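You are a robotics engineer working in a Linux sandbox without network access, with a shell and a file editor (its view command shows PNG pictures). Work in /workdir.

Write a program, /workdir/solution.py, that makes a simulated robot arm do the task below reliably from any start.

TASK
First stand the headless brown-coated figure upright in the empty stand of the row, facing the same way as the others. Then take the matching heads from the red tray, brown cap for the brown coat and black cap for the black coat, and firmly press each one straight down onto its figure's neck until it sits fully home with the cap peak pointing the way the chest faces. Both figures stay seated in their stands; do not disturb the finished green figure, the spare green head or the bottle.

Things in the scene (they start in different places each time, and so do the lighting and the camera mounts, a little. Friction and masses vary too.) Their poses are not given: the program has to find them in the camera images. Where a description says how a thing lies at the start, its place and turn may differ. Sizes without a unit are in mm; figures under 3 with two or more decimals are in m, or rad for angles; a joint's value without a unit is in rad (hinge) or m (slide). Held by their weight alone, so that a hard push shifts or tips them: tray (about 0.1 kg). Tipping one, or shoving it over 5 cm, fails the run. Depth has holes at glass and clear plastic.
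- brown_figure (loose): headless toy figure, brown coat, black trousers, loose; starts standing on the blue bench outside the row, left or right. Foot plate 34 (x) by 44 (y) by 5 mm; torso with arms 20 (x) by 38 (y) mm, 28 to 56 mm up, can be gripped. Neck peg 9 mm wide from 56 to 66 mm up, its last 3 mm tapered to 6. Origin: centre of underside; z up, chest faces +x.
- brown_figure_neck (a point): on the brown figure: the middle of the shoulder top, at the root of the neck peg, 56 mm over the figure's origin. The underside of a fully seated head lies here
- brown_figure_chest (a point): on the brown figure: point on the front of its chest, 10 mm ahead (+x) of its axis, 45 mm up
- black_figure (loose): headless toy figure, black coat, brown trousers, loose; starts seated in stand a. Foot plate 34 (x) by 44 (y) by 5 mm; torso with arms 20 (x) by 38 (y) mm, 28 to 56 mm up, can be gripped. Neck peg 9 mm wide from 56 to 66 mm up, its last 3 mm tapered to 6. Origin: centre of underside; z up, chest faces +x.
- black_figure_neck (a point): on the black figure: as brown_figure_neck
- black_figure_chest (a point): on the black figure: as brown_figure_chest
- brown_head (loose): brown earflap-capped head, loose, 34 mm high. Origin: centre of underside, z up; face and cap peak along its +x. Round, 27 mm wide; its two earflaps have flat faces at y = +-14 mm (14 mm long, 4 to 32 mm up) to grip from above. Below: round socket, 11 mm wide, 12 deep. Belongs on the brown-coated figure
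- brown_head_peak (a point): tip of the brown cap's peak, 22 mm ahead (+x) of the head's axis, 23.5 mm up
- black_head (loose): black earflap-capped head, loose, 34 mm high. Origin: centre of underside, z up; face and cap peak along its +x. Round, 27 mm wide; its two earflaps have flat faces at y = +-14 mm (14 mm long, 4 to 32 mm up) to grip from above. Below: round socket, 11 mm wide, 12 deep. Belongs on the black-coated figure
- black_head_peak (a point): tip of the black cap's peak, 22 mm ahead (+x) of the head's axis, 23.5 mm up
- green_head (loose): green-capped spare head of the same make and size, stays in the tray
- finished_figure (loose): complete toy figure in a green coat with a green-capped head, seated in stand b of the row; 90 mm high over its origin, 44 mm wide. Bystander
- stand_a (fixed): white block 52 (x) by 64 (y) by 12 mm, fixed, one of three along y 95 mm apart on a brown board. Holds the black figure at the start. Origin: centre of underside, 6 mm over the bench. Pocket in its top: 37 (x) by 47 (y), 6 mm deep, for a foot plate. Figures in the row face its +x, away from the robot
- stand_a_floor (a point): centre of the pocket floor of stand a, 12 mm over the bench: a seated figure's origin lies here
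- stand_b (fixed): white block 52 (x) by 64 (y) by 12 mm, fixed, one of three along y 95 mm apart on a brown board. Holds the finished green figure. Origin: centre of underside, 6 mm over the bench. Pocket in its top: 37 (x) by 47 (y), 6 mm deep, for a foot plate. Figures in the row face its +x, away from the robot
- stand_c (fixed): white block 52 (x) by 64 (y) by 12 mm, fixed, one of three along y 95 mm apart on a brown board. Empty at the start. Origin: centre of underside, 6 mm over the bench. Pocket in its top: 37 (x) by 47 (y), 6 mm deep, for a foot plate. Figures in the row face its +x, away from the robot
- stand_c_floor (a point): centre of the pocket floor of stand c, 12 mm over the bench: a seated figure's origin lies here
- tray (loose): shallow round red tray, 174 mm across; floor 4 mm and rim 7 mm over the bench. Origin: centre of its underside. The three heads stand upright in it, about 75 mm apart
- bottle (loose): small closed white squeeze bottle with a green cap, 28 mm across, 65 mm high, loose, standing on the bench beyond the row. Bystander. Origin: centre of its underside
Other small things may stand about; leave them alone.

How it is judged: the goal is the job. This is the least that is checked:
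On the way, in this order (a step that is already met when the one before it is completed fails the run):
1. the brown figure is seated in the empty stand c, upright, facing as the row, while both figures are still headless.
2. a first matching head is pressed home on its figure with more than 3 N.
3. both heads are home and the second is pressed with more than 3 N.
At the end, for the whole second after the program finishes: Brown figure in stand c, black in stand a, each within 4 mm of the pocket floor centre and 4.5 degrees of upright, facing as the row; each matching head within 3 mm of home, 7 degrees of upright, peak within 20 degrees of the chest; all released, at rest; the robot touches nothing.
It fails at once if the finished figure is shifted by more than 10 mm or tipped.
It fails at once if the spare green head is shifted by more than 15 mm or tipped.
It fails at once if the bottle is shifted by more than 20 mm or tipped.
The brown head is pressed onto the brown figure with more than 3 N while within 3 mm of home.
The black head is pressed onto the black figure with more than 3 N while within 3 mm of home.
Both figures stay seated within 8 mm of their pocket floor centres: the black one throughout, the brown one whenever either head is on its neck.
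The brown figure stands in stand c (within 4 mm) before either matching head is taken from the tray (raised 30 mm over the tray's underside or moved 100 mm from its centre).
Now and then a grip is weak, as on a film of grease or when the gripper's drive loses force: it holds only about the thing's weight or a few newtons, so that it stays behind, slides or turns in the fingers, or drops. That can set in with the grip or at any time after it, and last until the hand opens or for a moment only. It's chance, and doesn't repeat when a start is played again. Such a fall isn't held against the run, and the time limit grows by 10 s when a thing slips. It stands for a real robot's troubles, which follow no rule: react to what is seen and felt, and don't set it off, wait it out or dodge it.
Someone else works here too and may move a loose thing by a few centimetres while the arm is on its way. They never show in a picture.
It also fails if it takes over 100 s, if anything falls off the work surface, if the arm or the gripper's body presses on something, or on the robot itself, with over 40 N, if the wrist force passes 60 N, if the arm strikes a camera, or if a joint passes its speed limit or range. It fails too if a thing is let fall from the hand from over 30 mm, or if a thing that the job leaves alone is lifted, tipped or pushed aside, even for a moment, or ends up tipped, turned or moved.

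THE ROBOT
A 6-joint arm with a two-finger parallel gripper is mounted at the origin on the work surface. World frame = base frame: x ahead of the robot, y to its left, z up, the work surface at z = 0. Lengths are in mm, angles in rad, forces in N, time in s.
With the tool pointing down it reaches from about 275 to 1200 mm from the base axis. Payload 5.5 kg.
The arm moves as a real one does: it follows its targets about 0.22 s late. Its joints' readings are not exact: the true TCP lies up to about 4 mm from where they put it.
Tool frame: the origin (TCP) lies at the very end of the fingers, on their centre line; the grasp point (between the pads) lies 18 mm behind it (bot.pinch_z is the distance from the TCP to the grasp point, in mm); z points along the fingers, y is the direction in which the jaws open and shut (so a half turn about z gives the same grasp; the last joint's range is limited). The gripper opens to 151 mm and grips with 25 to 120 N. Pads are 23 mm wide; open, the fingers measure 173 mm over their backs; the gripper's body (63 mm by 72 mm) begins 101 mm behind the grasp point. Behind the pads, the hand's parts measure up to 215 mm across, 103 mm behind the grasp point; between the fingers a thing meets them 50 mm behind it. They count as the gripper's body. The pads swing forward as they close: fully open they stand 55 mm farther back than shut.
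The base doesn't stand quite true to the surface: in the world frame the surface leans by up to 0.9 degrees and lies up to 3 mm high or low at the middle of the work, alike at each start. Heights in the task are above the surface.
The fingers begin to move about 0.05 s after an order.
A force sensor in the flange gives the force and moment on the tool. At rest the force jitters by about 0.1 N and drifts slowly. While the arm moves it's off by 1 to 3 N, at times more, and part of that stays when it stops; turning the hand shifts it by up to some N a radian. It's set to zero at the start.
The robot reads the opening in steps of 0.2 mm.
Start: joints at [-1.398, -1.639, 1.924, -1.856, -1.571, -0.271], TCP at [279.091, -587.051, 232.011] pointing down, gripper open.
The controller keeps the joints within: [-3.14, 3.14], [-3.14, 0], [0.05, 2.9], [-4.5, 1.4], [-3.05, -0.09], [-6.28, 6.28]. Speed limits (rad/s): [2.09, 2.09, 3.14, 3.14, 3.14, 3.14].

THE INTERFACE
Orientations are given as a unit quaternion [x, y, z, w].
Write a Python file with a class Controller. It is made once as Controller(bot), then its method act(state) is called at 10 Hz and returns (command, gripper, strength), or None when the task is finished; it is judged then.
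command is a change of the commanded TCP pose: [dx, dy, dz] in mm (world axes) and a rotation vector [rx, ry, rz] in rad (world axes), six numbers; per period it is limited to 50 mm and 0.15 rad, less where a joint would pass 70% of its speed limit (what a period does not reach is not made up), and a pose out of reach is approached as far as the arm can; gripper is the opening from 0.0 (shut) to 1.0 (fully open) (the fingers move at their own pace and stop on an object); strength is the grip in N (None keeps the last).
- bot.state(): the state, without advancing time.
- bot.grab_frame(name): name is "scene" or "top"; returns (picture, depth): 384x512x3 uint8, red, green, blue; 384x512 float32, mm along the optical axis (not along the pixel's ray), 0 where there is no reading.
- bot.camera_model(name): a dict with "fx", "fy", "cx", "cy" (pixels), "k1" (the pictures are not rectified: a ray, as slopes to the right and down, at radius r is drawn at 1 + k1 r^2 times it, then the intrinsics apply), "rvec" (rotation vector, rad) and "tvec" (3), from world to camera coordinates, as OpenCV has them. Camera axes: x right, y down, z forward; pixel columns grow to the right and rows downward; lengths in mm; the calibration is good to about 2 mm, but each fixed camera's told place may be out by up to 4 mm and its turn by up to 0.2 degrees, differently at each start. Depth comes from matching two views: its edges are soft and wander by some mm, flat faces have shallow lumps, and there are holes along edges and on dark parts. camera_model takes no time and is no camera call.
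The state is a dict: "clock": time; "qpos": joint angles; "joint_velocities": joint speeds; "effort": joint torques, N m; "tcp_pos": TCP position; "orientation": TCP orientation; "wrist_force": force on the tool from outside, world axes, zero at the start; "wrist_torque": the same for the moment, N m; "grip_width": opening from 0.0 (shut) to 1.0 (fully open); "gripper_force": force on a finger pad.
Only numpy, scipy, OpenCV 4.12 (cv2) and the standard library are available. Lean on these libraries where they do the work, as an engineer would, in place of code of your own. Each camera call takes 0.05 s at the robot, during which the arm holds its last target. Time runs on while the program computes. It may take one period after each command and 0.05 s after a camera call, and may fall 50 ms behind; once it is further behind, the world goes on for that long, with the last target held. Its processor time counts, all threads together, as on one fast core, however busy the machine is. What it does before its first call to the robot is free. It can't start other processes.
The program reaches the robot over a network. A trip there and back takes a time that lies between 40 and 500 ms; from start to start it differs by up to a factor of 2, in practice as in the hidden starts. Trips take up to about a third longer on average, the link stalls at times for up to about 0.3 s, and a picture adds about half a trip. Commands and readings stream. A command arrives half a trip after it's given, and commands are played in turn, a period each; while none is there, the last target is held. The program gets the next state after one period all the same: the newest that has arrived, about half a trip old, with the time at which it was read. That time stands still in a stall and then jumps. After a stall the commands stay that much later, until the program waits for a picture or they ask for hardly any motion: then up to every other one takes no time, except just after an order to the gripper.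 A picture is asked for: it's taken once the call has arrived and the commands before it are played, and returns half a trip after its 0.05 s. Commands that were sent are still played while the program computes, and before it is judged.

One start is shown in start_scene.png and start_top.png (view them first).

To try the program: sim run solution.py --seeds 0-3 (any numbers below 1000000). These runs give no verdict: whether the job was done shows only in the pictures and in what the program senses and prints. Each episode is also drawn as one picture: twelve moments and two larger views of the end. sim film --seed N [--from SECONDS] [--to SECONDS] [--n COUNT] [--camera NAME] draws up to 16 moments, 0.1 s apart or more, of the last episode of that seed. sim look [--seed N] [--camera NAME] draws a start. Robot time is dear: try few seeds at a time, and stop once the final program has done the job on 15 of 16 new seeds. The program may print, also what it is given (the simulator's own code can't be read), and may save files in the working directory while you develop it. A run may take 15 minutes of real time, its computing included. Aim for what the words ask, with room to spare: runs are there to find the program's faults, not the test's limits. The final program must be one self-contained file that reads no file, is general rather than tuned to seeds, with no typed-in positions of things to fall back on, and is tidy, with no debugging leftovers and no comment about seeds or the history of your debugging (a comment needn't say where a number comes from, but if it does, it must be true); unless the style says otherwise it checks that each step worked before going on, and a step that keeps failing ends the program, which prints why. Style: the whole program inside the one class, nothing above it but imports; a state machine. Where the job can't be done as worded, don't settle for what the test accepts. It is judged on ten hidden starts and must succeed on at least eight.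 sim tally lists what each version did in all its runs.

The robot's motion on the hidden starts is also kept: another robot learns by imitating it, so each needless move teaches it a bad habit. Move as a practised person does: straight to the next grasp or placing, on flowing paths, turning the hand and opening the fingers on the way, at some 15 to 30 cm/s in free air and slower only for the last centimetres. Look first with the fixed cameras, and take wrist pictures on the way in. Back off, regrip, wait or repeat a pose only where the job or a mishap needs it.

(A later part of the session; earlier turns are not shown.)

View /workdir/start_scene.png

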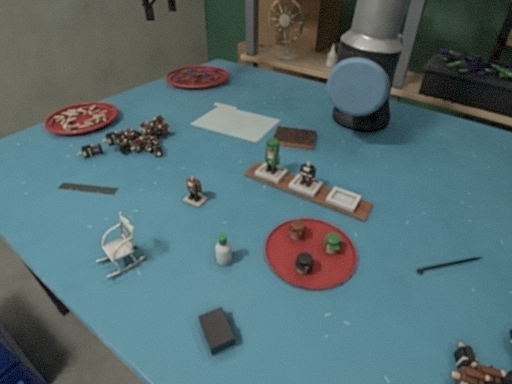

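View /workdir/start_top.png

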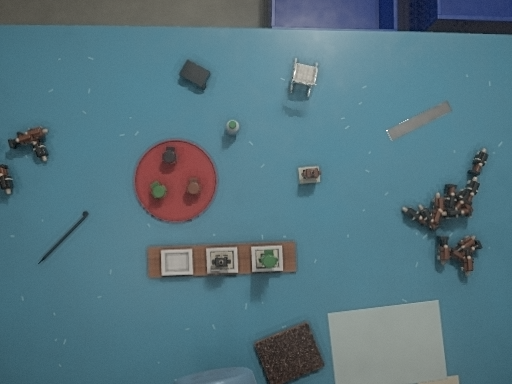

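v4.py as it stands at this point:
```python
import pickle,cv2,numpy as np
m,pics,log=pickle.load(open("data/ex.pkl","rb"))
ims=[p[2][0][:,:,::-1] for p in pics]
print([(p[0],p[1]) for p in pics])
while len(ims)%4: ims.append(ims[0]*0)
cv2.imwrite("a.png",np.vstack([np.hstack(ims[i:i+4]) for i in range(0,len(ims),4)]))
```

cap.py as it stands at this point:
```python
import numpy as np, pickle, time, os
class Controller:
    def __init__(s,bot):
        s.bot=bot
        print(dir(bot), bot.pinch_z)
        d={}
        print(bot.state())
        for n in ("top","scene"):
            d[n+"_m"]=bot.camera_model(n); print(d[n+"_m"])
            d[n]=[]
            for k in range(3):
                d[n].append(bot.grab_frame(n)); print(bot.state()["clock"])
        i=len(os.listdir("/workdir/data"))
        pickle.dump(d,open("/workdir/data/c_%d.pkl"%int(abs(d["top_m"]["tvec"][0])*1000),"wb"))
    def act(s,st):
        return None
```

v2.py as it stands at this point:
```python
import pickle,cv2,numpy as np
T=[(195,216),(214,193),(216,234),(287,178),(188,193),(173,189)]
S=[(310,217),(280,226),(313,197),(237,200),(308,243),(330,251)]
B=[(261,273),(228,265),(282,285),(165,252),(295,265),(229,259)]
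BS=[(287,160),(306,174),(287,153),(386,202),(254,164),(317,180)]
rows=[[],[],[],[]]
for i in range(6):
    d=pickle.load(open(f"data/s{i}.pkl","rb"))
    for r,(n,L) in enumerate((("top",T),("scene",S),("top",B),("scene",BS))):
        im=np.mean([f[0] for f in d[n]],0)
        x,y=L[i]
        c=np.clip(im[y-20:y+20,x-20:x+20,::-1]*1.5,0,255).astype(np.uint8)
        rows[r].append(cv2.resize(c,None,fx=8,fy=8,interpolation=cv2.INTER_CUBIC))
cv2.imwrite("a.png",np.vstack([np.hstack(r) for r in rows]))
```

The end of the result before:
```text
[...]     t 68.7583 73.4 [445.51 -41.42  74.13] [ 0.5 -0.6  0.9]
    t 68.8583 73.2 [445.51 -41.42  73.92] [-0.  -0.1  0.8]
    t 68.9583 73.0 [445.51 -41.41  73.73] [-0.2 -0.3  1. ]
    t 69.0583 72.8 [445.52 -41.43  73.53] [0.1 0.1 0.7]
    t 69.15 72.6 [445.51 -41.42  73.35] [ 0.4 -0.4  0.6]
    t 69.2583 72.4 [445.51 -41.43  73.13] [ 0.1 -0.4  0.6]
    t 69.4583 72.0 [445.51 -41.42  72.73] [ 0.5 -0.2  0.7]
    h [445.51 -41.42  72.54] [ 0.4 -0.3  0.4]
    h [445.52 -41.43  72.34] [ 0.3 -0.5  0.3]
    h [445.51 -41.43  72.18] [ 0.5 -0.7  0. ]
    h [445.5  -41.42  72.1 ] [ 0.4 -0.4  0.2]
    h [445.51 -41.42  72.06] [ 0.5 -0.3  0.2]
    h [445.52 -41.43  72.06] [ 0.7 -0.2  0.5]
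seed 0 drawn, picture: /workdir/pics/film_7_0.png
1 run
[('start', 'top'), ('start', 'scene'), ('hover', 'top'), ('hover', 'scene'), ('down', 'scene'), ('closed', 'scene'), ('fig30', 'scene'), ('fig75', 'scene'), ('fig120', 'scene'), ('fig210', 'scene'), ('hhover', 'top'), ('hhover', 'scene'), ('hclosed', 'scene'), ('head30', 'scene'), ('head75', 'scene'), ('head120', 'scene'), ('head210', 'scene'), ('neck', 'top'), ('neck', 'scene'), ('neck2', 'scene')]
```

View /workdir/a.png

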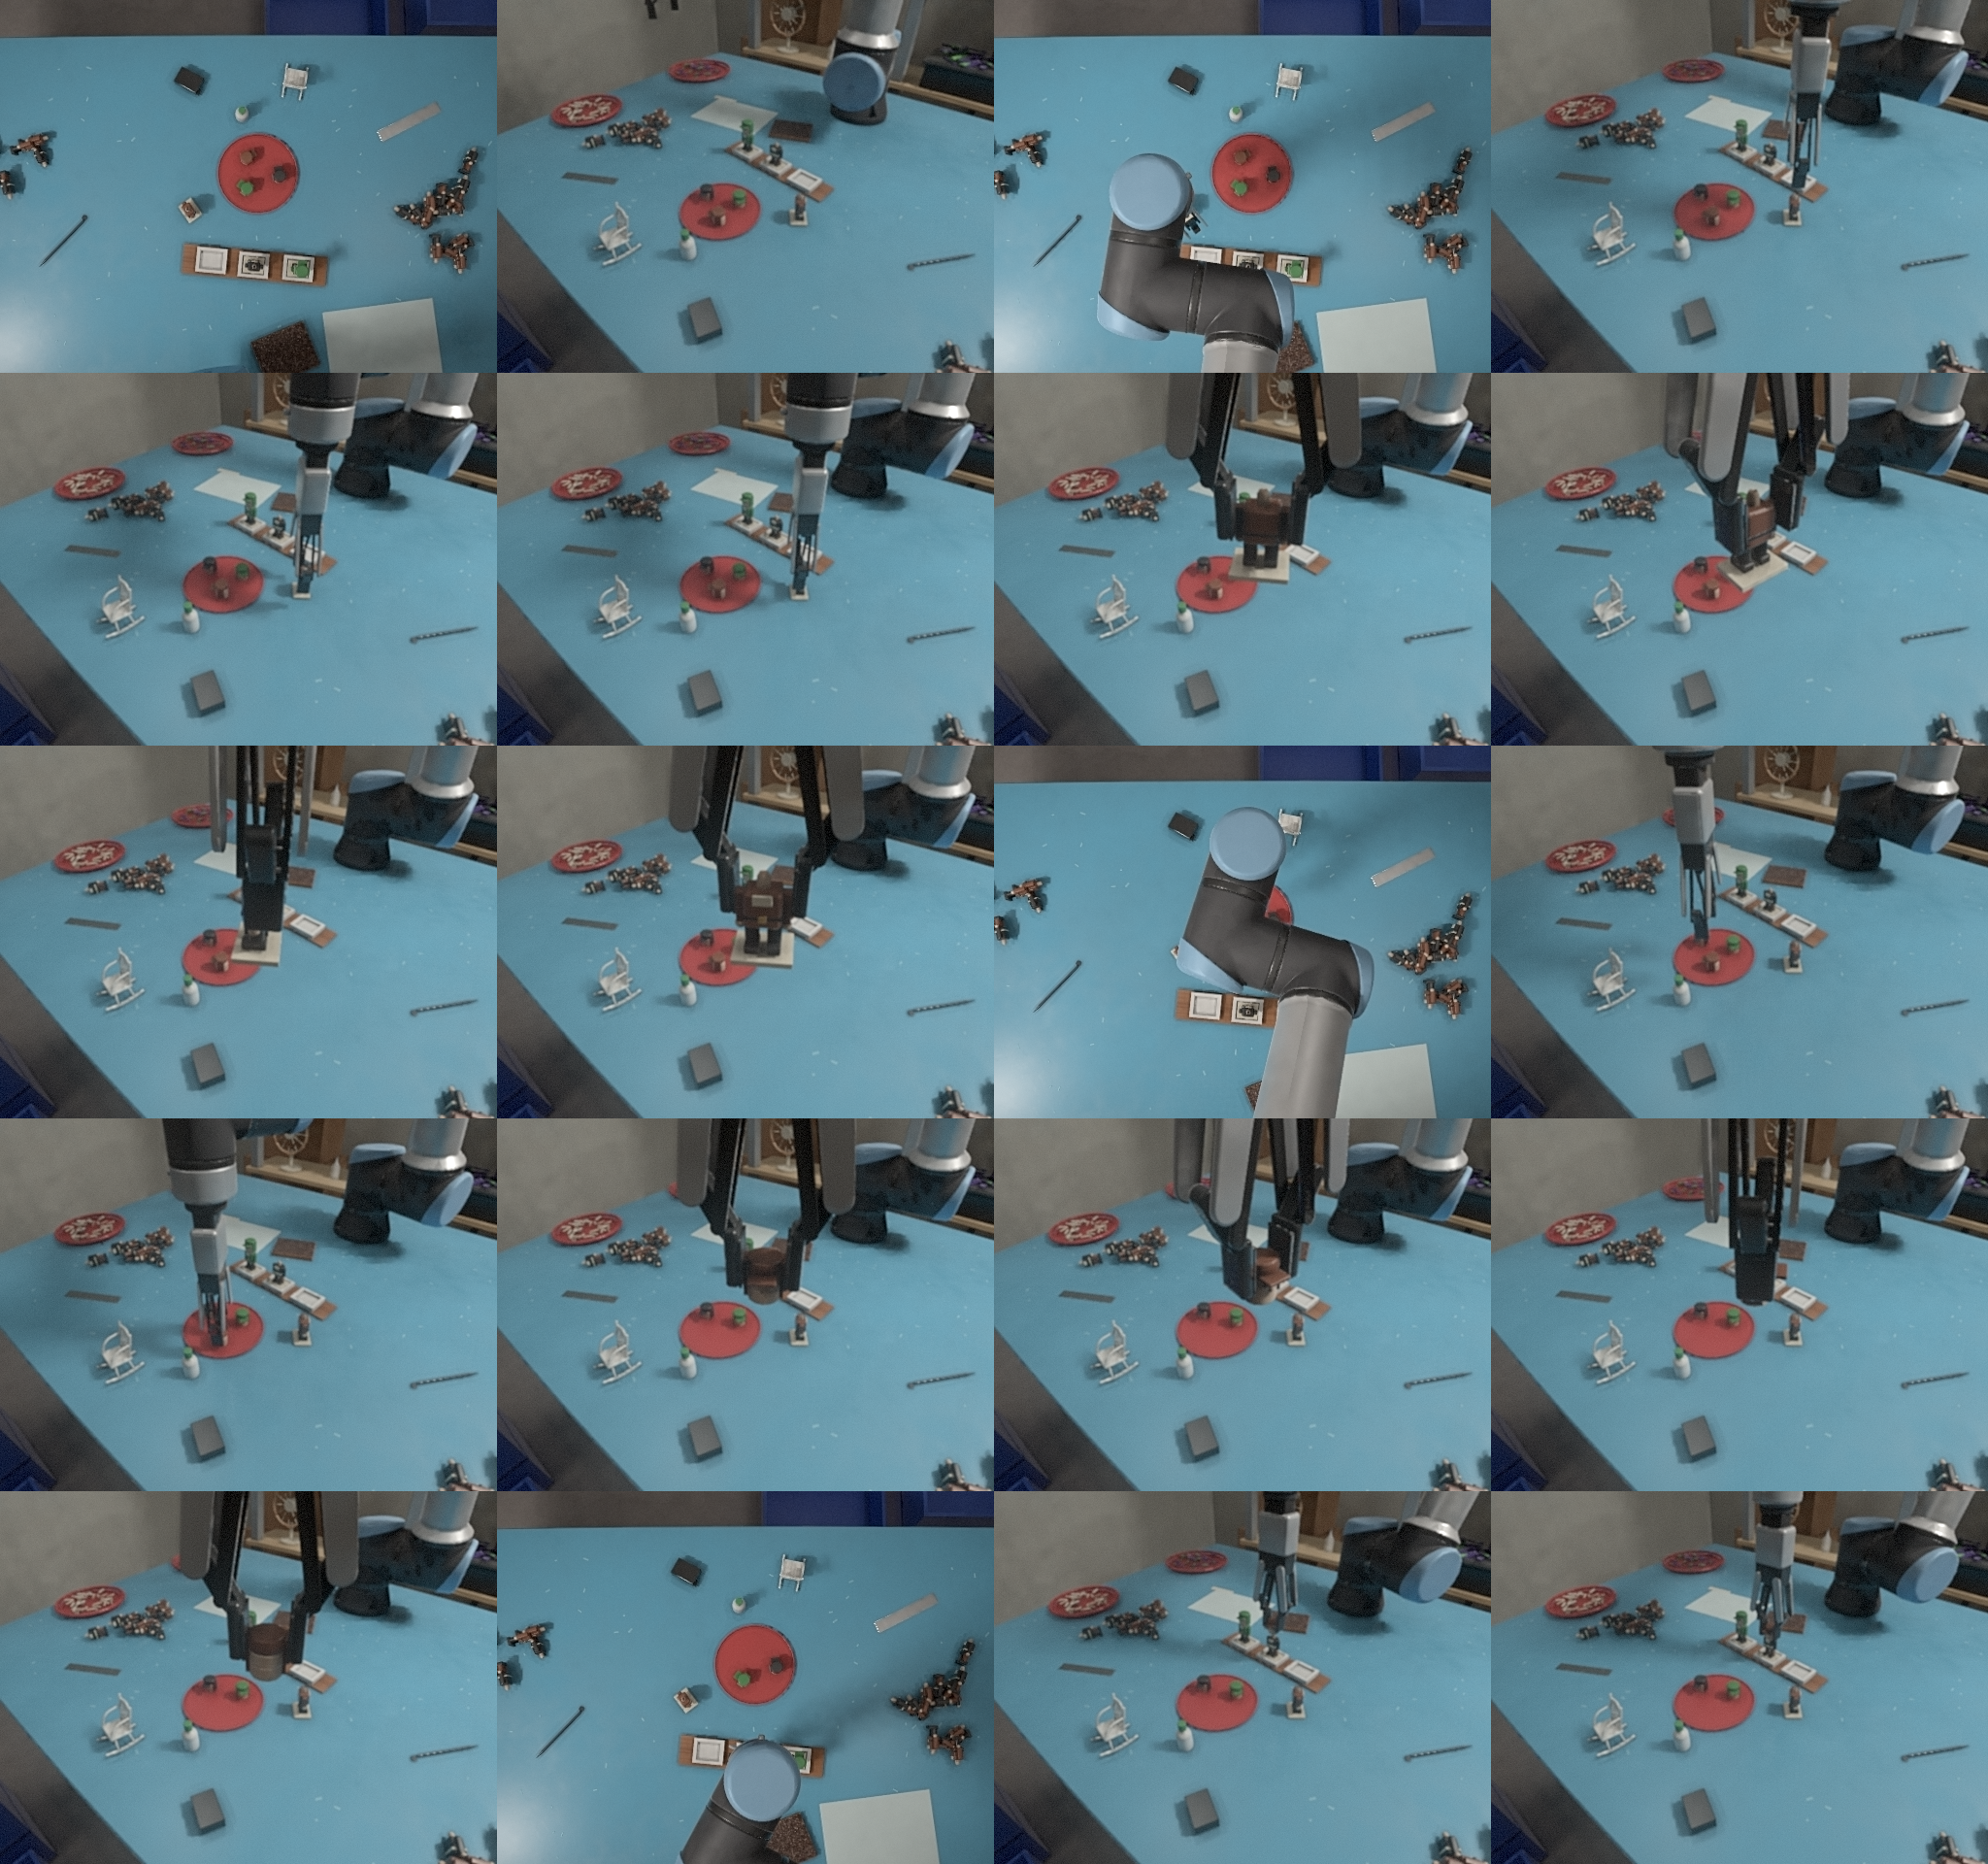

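```bash
cd /workdir; cat > v4.py <<'E'
import pickle,cv2,numpy as np
m,pics,log=pickle.load(open("data/ex.pkl","rb"))
def crop(im,x,y,r,f): return cv2.resize((255*(im[y-r:y+r,x-r:x+r,::-1]/200.).clip(0,1)**.7).astype(np.uint8),None,fx=f,fy=f,interpolation=cv2.INTER_CUBIC)
a=np.hstack([crop(pics[i][2][0],275,160,60,4) for i in (6,7,8,9)])
b=np.hstack([crop(pics[i][2][0],275,160,40,6) for i in (13,14,15,16)])
c=np.hstack([crop(pics[i][2][0],x,y,40,6) for i,x,y in ((18,287,135),(19,287,135),(5,310,200),(12,228,205))])
def dc(i,x,y):
    z=pics[i][2][1][y-40:y+40,x-40:x+40]; c=cv2.applyColorMap(np.clip((z-np.percentile(z[z>0],3))*2.5,0,255).astype(np.uint8),cv2.COLORMAP_TURBO);c[z==0]=0
    return cv2.resize(c,None,fx=6,fy=6,interpolation=0)
d=np.hstack([dc(*k) for k in ((18,287,135),(19,287,135),(5,310,200),(12,228,205))])
cv2.imwrite("a.png",np.vstack([a,b,c,d]))
for st,p,y,g in log:
    t=st["clock"]
    if 6.5<t<11 or 34<t<41: print(round(t,2),p.round(1),st["tcp_pos"].round(1),round(g*151),round(st["grip_width"]*151,1),round(st["gripper_force"],1),st["wrist_force"].round(1))
E
python3 v4.py
```

View /workdir/a.png

View /workdir/pics/film_7_0.png

```text
6.94 [562.9  90.1  94.1] [562.9  90.1 110. ] 70 70.0 0.0 [-1.7  0.2 -0.3]
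7.04 [562.9  90.1  78.5] [563.   90.1 109.8] 70 70.0 0.0 [-1.8  0.1  0.4]
7.15 [562.9  90.1  61.5] [563.2  90.1 107.3] 70 70.0 0.0 [-1.7  0.4  1.9]
7.25 [562.9  90.1  45.9] [563.3  90.1 100.3] 70 70.0 0.0 [-2.1  0.2 -0.1]
7.35 [562.9  90.1  34.4] [563.3  90.1  88.9] 70 70.0 0.0 [-0.9  0.3  1.6]
7.45 [562.9  90.1  30. ] [563.4  90.1  75. ] 70 70.0 0.0 [-2.   1.2  0.3]
7.54 [562.9  90.1  30. ] [563.3  90.1  61.2] 70 70.0 0.0 [-1.7  1.4 -0.6]
7.64 [562.9  90.1  30. ] [563.1  90.1  47.5] 70 70.0 0.0 [-1.9  0.1 -1. ]
7.75 [562.9  90.1  30. ] [562.9  90.1  37.5] 70 70.0 0.0 [-2.3  0.5 -0.5]
7.84 [562.9  90.1  30. ] [562.8  90.1  33.1] 70 70.0 0.0 [-1.5  0.4  0.1]
7.95 [562.9  90.1  30. ] [562.8  90.1  31.1] 70 70.0 0.0 [-1.8  0.5  0. ]
8.05 [562.9  90.1  30. ] [562.9  90.1  30.4] 70 70.0 0.0 [-1.5  0.8 -0. ]
8.14 [562.9  90.1  30. ] [562.9  90.1  30.2] 0 70.0 0.0 [-1.7  0.5  0.5]
8.43 [562.9  90.1  30. ] [562.9  90.1  30. ] 0 70.0 0.0 [-1.6  0.3  0.4]
8.52 [562.9  90.1  30. ] [562.9  90.1  30. ] 0 61.0 0.0 [-1.8  0.3  0.1]
8.62 [562.9  90.1  30. ] [562.9  90.1  30. ] 0 45.1 0.4 [-2.   0.2  1.1]
8.72 [562.9  90.1  30. ] [563.5  90.   30.4] 0 36.4 41.6 [-0.8  0.3  4.8]
8.82 [562.9  90.1  30. ] [563.5  90.   30.4] 0 36.4 41.7 [-1.5  0.5  4.6]
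8.92 [562.9  90.1  30. ] [563.5  90.   30.4] 0 36.4 41.7 [-1.4  0.3  4.9]
9.02 [562.9  90.1  30. ] [563.5  90.   30.4] 0 36.4 41.7 [-1.2  0.4  5. ]
9.12 [562.9  90.1  30. ] [563.5  90.   30.4] 0 36.4 41.7 [-1.3  0.6  5.1]
9.22 [562.9  90.1  30. ] [563.5  90.   30.4] 0 36.4 41.7 [-1.4  0.1  5. ]
9.32 [562.9  90.1  34.3] [563.5  90.   30.4] 0 36.4 41.7 [-1.3  0.3  4.7]
9.67 [562.9  90.1  45.6] [563.5  90.   30.4] 0 36.4 41.7 [-1.7  0.1  4.9]
9.76 [562.9  90.1  61.6] [563.3  90.1  30.5] 0 36.4 41.1 [-1.6  0.  -0.5]
9.87 [562.9  90.1  80. ] [562.7  90.1  32.7] 0 36.4 41.1 [-2.2  0.2 -2.1]
9.96 [562.9  90.1  98.4] [562.7  90.1  38.7] 0 36.4 41.1 [-2.7 -0.2 -2.8]
10.06 [562.9  90.1 114.4] [562.8  90.1  50.1] 0 36.4 41.1 [-1.1  1.7 -1.7]
10.16 [562.9  90.1 125.7] [563.   90.1  65.2] 0 36.4 41.1 [-2.5  1.5 -2.8]
10.27 [562.9  90.1 130. ] [563.3  90.1  83.5] 0 36.4 41.1 [-2.9 -0.2 -1.9]
10.36 [562.9  90.1 130. ] [563.4  90.   98.8] 0 36.4 41.1 [-1.7 -0.9 -0.6]
10.46 [562.9  90.1 130. ] [563.5  90.  112.9] 0 36.4 41.1 [-1.3  0.7 -1.1]
10.57 [562.9  90.1 130. ] [563.4  90.1 122.9] 0 36.4 41.1 [-1.6 -0.4  0.1]
10.66 [562.9  90.1 130. ] [563.2  90.1 127. ] 0 36.4 41.1 [-0.8 -0.7 -0.3]
10.77 [562.9  90.1 130. ] [563.1  90.1 128.9] 0 36.4 41.1 [-2.4  0.4 -0.4]
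10.87 [562.9  90.1 130. ] [563.   90.1 129.6] 0 36.4 41.1 [-2.1  0.4 -0.6]
10.96 [564.   90.5 130.8] [562.9  90.1 129.8] 0 36.4 41.1 [-1.8  0.5 -1.2]
34.08 [588.   63.3 110. ] [563.2  89.9 110. ] 55 55.1 0.0 [-1.6  0.5 -0. ]
34.17 [599.6  51.  110. ] [564.4  88.6 110. ] 55 55.1 0.0 [-2.6  0.5 -0.2]
34.27 [612.1  37.7 110. ] [567.8  85.  110. ] 55 55.1 0.0 [-2.3  1.  -0.1]
34.38 [624.9  24.  110. ] [573.7  78.7 110. ] 55 55.1 0.0 [-2.7  0.9  0.8]
34.48 [637.4  10.7 110. ] [582.   70.  110.1] 55 55.1 0.0 [-2.2  1.4  0.2]
34.58 [649.   -1.7 110. ] [593.1  58.3 110.1] 55 55.1 0.0 [-2.3  0.1 -0.9]
34.67 [659.  -12.4 110. ] [603.7  47.1 110.2] 55 55.1 0.0 [-2.4  1.   0.4]
34.77 [667.  -20.9 110. ] [615.9  34.1 110.2] 55 55.1 0.0 [-1.   2.   0.9]
34.88 [672.2 -26.5 110. ] [628.3  20.9 110.2] 55 55.1 0.0 [-2.3  3.   0.8]
34.98 [674.1 -28.5 110. ] [641.1   7.2 110.2] 55 55.1 0.0 [-2.  -0.7 -1.4]
35.08 [674.1 -28.5 110. ] [650.9  -3.4 110.2] 55 55.1 0.0 [-0.2 -0.5 -0.5]
35.17 [674.1 -28.5 110. ] [660.  -13.2 110.1] 55 55.1 0.0 [-1.2 -0.8  0.3]
35.27 [674.1 -28.5 110. ] [666.8 -20.6 110.1] 55 55.1 0.0 [-1.9 -0.5  0.2]
35.38 [674.1 -28.5 110. ] [671.2 -25.3 110. ] 55 55.1 0.0 [-0.3  0.2  0.2]
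35.48 [674.1 -28.5 110. ] [672.9 -27.2 110. ] 55 55.1 0.0 [-1.5 -0.1 -0.1]
35.58 [674.1 -28.5 110. ] [673.6 -28.  110. ] 55 55.1 0.0 [-1.1 -0.2  0.1]
35.67 [674.1 -28.5 106. ] [673.9 -28.3 110. ] 55 55.1 0.0 [-1.1  0.2 -0.2]
36.2 [674.1 -28.5  95.3] [674.1 -28.5 110. ] 55 55.1 0.0 [-1.6  0.1  0.3]
36.31 [674.1 -28.5  80.3] [674.1 -28.5 109.8] 55 55.1 0.0 [-1.8  0.2  0.5]
36.4 [674.1 -28.5  63. ] [674.3 -28.5 107.8] 55 55.1 0.0 [-1.3  1.1  0.3]
36.5 [674.1 -28.5  45.7] [674.4 -28.5 101.7] 55 55.1 0.0 [-0.9  0.1  1. ]
36.61 [674.1 -28.5  30.7] [674.5 -28.6  89.9] 55 55.1 0.0 [-1.   0.8 -0.1]
36.71 [674.1 -28.5  20. ] [674.5 -28.6  75.4] 55 55.1 0.0 [-1.4 -0.1 -0.2]
36.81 [674.1 -28.5  16. ] [674.5 -28.6  59.4] 55 55.1 0.0 [-1.2 -0.   0.5]
36.9 [674.1 -28.5  16. ] [674.3 -28.5  45.1] 55 55.1 0.0 [-0.7  0.4 -0.6]
37.01 [674.1 -28.5  16. ] [674.2 -28.5  31. ] 55 55.1 0.0 [ 0.1  0.3 -0.8]
37.1 [674.1 -28.5  16. ] [673.9 -28.4  23. ] 55 55.1 0.0 [-0.9 -0.5  0.1]
37.21 [674.1 -28.5  16. ] [673.9 -28.4  18.5] 55 55.1 0.0 [-0.9 -0.6 -0.1]
37.3 [674.1 -28.5  16. ] [674.  -28.4  17. ] 55 55.1 0.0 [-1.1 -0.2 -0. ]
37.4 [674.1 -28.5  16. ] [674.  -28.4  16.4] 55 55.1 0.0 [-0.8 -0.   0.4]
37.5 [674.1 -28.5  16. ] [674.1 -28.5  16.1] 0 55.1 0.0 [-0.6 -0.5  0.4]
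37.61 [674.1 -28.5  16. ] [674.1 -28.5  16.1] 0 55.1 0.0 [-1.  -0.3  0.3]
37.71 [674.1 -28.5  16. ] [674.1 -28.5  16. ] 0 44.7 0.0 [-0.9 -0.1  0.3]
37.8 [674.1 -28.5  16. ] [674.1 -28.5  16. ] 0 29.9 0.0 [-1.  -0.2  0.3]
37.91 [674.1 -28.5  16. ] [674.5 -28.6  16.4] 0 25.8 40.6 [-0.7 -0.5  4.7]
38.01 [674.1 -28.5  16. ] [674.5 -28.6  16.4] 0 25.8 40.7 [-0.7 -0.1  4.3]
38.11 [674.1 -28.5  16. ] [674.2 -28.5  16.1] 0 27.8 6.2 [-1.3 -0.2  0.6]
38.21 [674.1 -28.5  16. ] [674.1 -28.5  16.1] 0 27.8 5.4 [-0.8 -0.4  0.5]
38.31 [674.1 -28.5  16. ] [674.1 -28.5  16.1] 0 27.8 5.4 [-0.7 -0.5  0.3]
38.41 [674.1 -28.5  16. ] [674.1 -28.5  16.1] 0 27.8 5.4 [-0.6 -0.7  0.5]
38.51 [674.1 -28.5  19.9] [674.1 -28.5  16.1] 0 27.8 5.4 [-1.  -0.5  0.5]
38.77 [674.1 -28.5  30.4] [674.1 -28.5  16.1] 0 27.8 5.4 [-0.6 -0.5  0.5]
38.88 [674.1 -28.5  45.6] [674.  -28.4  16.3] 0 27.8 5.3 [-1.  -0.1 -0.5]
38.98 [674.1 -28.5  63.5] [673.9 -28.4  18.4] 0 27.8 5.3 [-0.9  0.8 -1.1]
39.08 [674.1 -28.5  82.5] [673.8 -28.4  24.8] 0 27.8 5.3 [-1.4  1.7 -1.6]
39.17 [674.1 -28.5 100.4] [673.9 -28.4  35.8] 0 27.8 5.3 [-2.6  1.  -1.8]
39.27 [674.1 -28.5 115.6] [674.1 -28.5  49.3] 0 27.8 5.3 [-1.5  0.7 -2.3]
39.37 [674.1 -28.5 126.1] [674.4 -28.5  66. ] 0 27.8 5.3 [-1.8  0.5 -0.2]
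39.48 [674.1 -28.5 130. ] [674.5 -28.6  84.4] 0 27.8 5.3 [-2.9  1.4  0.1]
39.57 [674.1 -28.5 130. ] [674.5 -28.6  99.4] 0 27.8 5.3 [-1.8  0.7 -0.5]
39.67 [674.1 -28.5 130. ] [674.6 -28.6 114.1] 0 27.8 5.3 [-0.8  0.5  1.1]
39.77 [674.1 -28.5 130. ] [674.5 -28.6 123. ] 0 27.8 5.3 [-1.9 -0.1  0.5]
39.87 [674.1 -28.5 130. ] [674.4 -28.5 127.1] 0 27.8 5.3 [-1.2  0.4 -0.1]
39.98 [674.1 -28.5 130. ] [674.2 -28.5 129. ] 0 27.8 5.3 [-1.1  0.3 -1. ]
40.07 [674.1 -28.5 130. ] [674.2 -28.5 129.6] 0 27.8 5.3 [-1.2  0.3 -1.4]
40.17 [674.7 -27.5 130.9] [674.1 -28.5 129.9] 0 27.8 5.3 [-1.   0.5 -0.7]
40.27 [676.7 -24.8 133.4] [674.1 -28.5 129.9] 0 27.8 5.3 [-1.3  0.2 -0.9]
40.38 [679.8 -20.4 137.4] [674.1 -28.3 130. ] 0 27.8 5.3 [-1.2  0.2 -0.9]
40.48 [684.  -14.5 142.7] [674.4 -27.9 130.5] 0 27.8 5.3 [-1.1  0.1 -0.9]
40.58 [689.2  -7.3 149.3] [675.5 -26.3 131.9] 0 27.8 5.3 [-0.9  0.6 -0.6]
40.67 [695.2   1.1 157. ] [677.5 -23.6 134.3] 0 27.8 5.3 [-1.4 -0.8 -0.8]
40.77 [701.9  10.5 165.7] [680.9 -18.9 138.7] 0 27.8 5.3 [-2.  -0.7 -1.1]
40.88 [709.3  20.9 175.2] [685.2 -13.  144.1] 0 27.8 5.3 [-2.6 -0.6  0.3]
40.97 [717.2  32.  185.3] [689.9  -6.4 150.1] 0 27.8 5.3 [-2.1 -0.9 -1.2]
```

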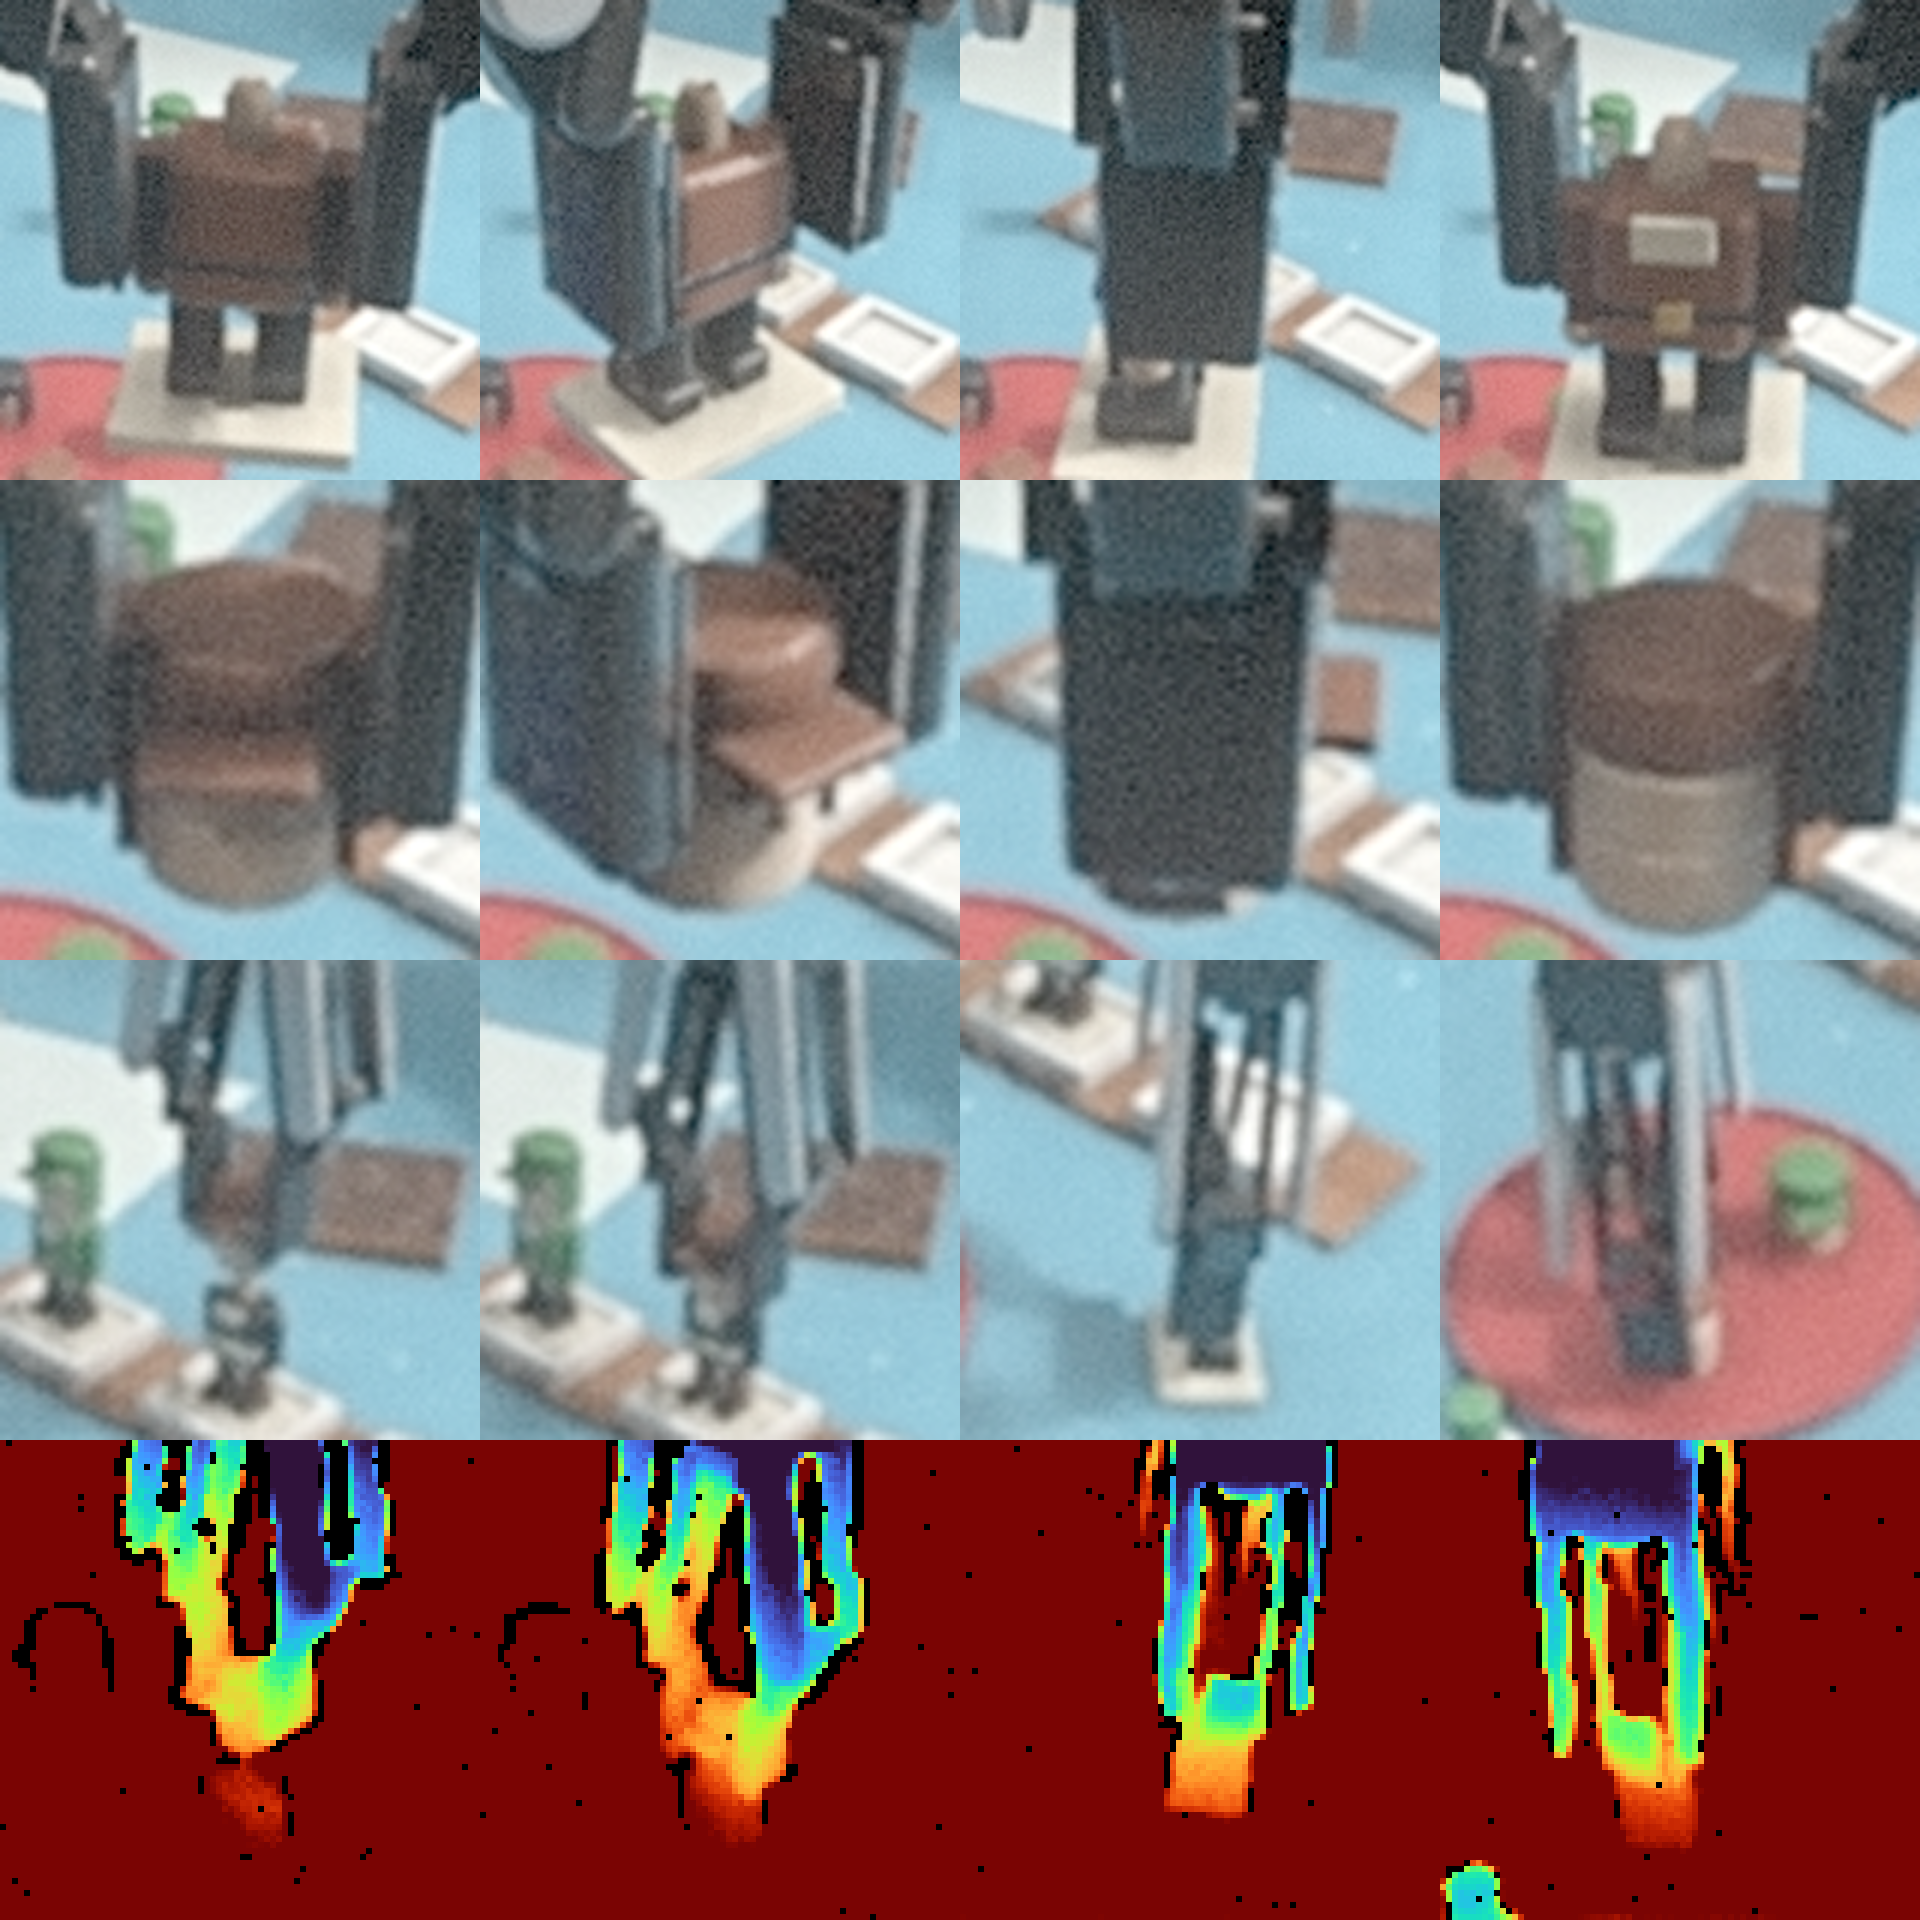

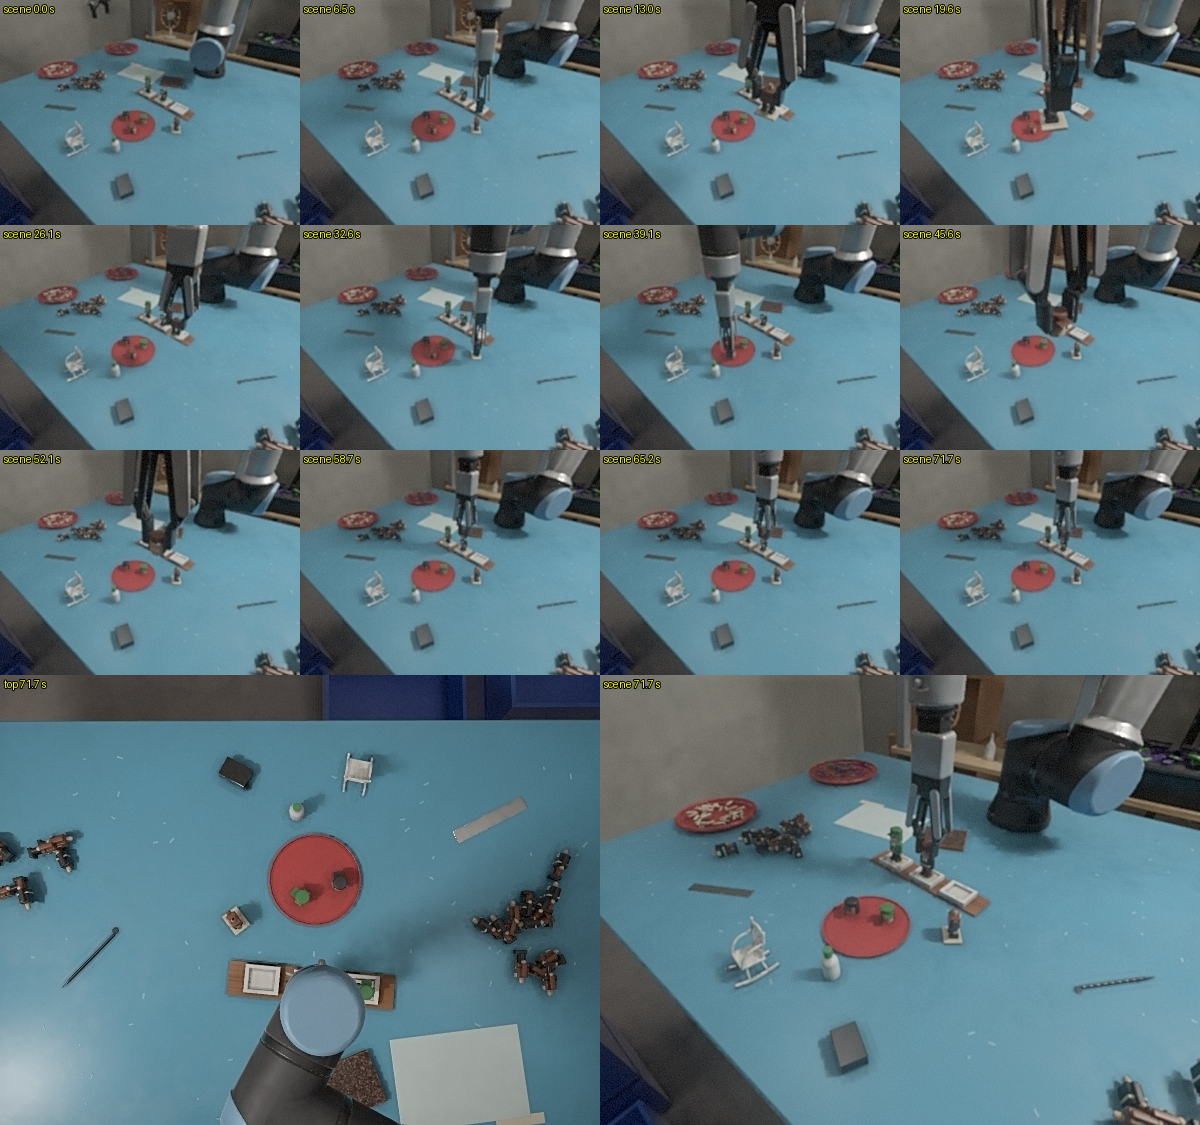

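```bash
cd /workdir; cat > cap.py <<'E'
import pickle, time
class Controller:
    def __init__(s,bot):
        d={}
        for n in ("top","scene"):
            d[n+"_m"]=bot.camera_model(n); d[n]=[bot.grab_frame(n)]
        k=int(abs(d["top_m"]["tvec"][1])*1000); print("KEY",k)
        pickle.dump(d,open("/workdir/data/c_%d.pkl"%k,"wb"))
    def act(s,st):
        return None
E
sim run cap.py --seeds 6-23 > o.txt; python3 - <<'E'
import re,os,pickle,cv2,numpy as np
for s,k in re.findall(r"seed (\d+): ran.*?KEY (\d+)",open("o.txt").read(),re.S): os.rename(f"data/c_{k}.pkl",f"data/s{s}.pkl")
ims=[pickle.load(open(f"data/s{i}.pkl","rb"))["top"][0][0][40:340,70:400,::-1] for i in range(6,24)]
cv2.imwrite("a.png",np.vstack([np.hstack(ims[i:i+6]) for i in range(0,18,6)]))
E
```

View /workdir/a.png

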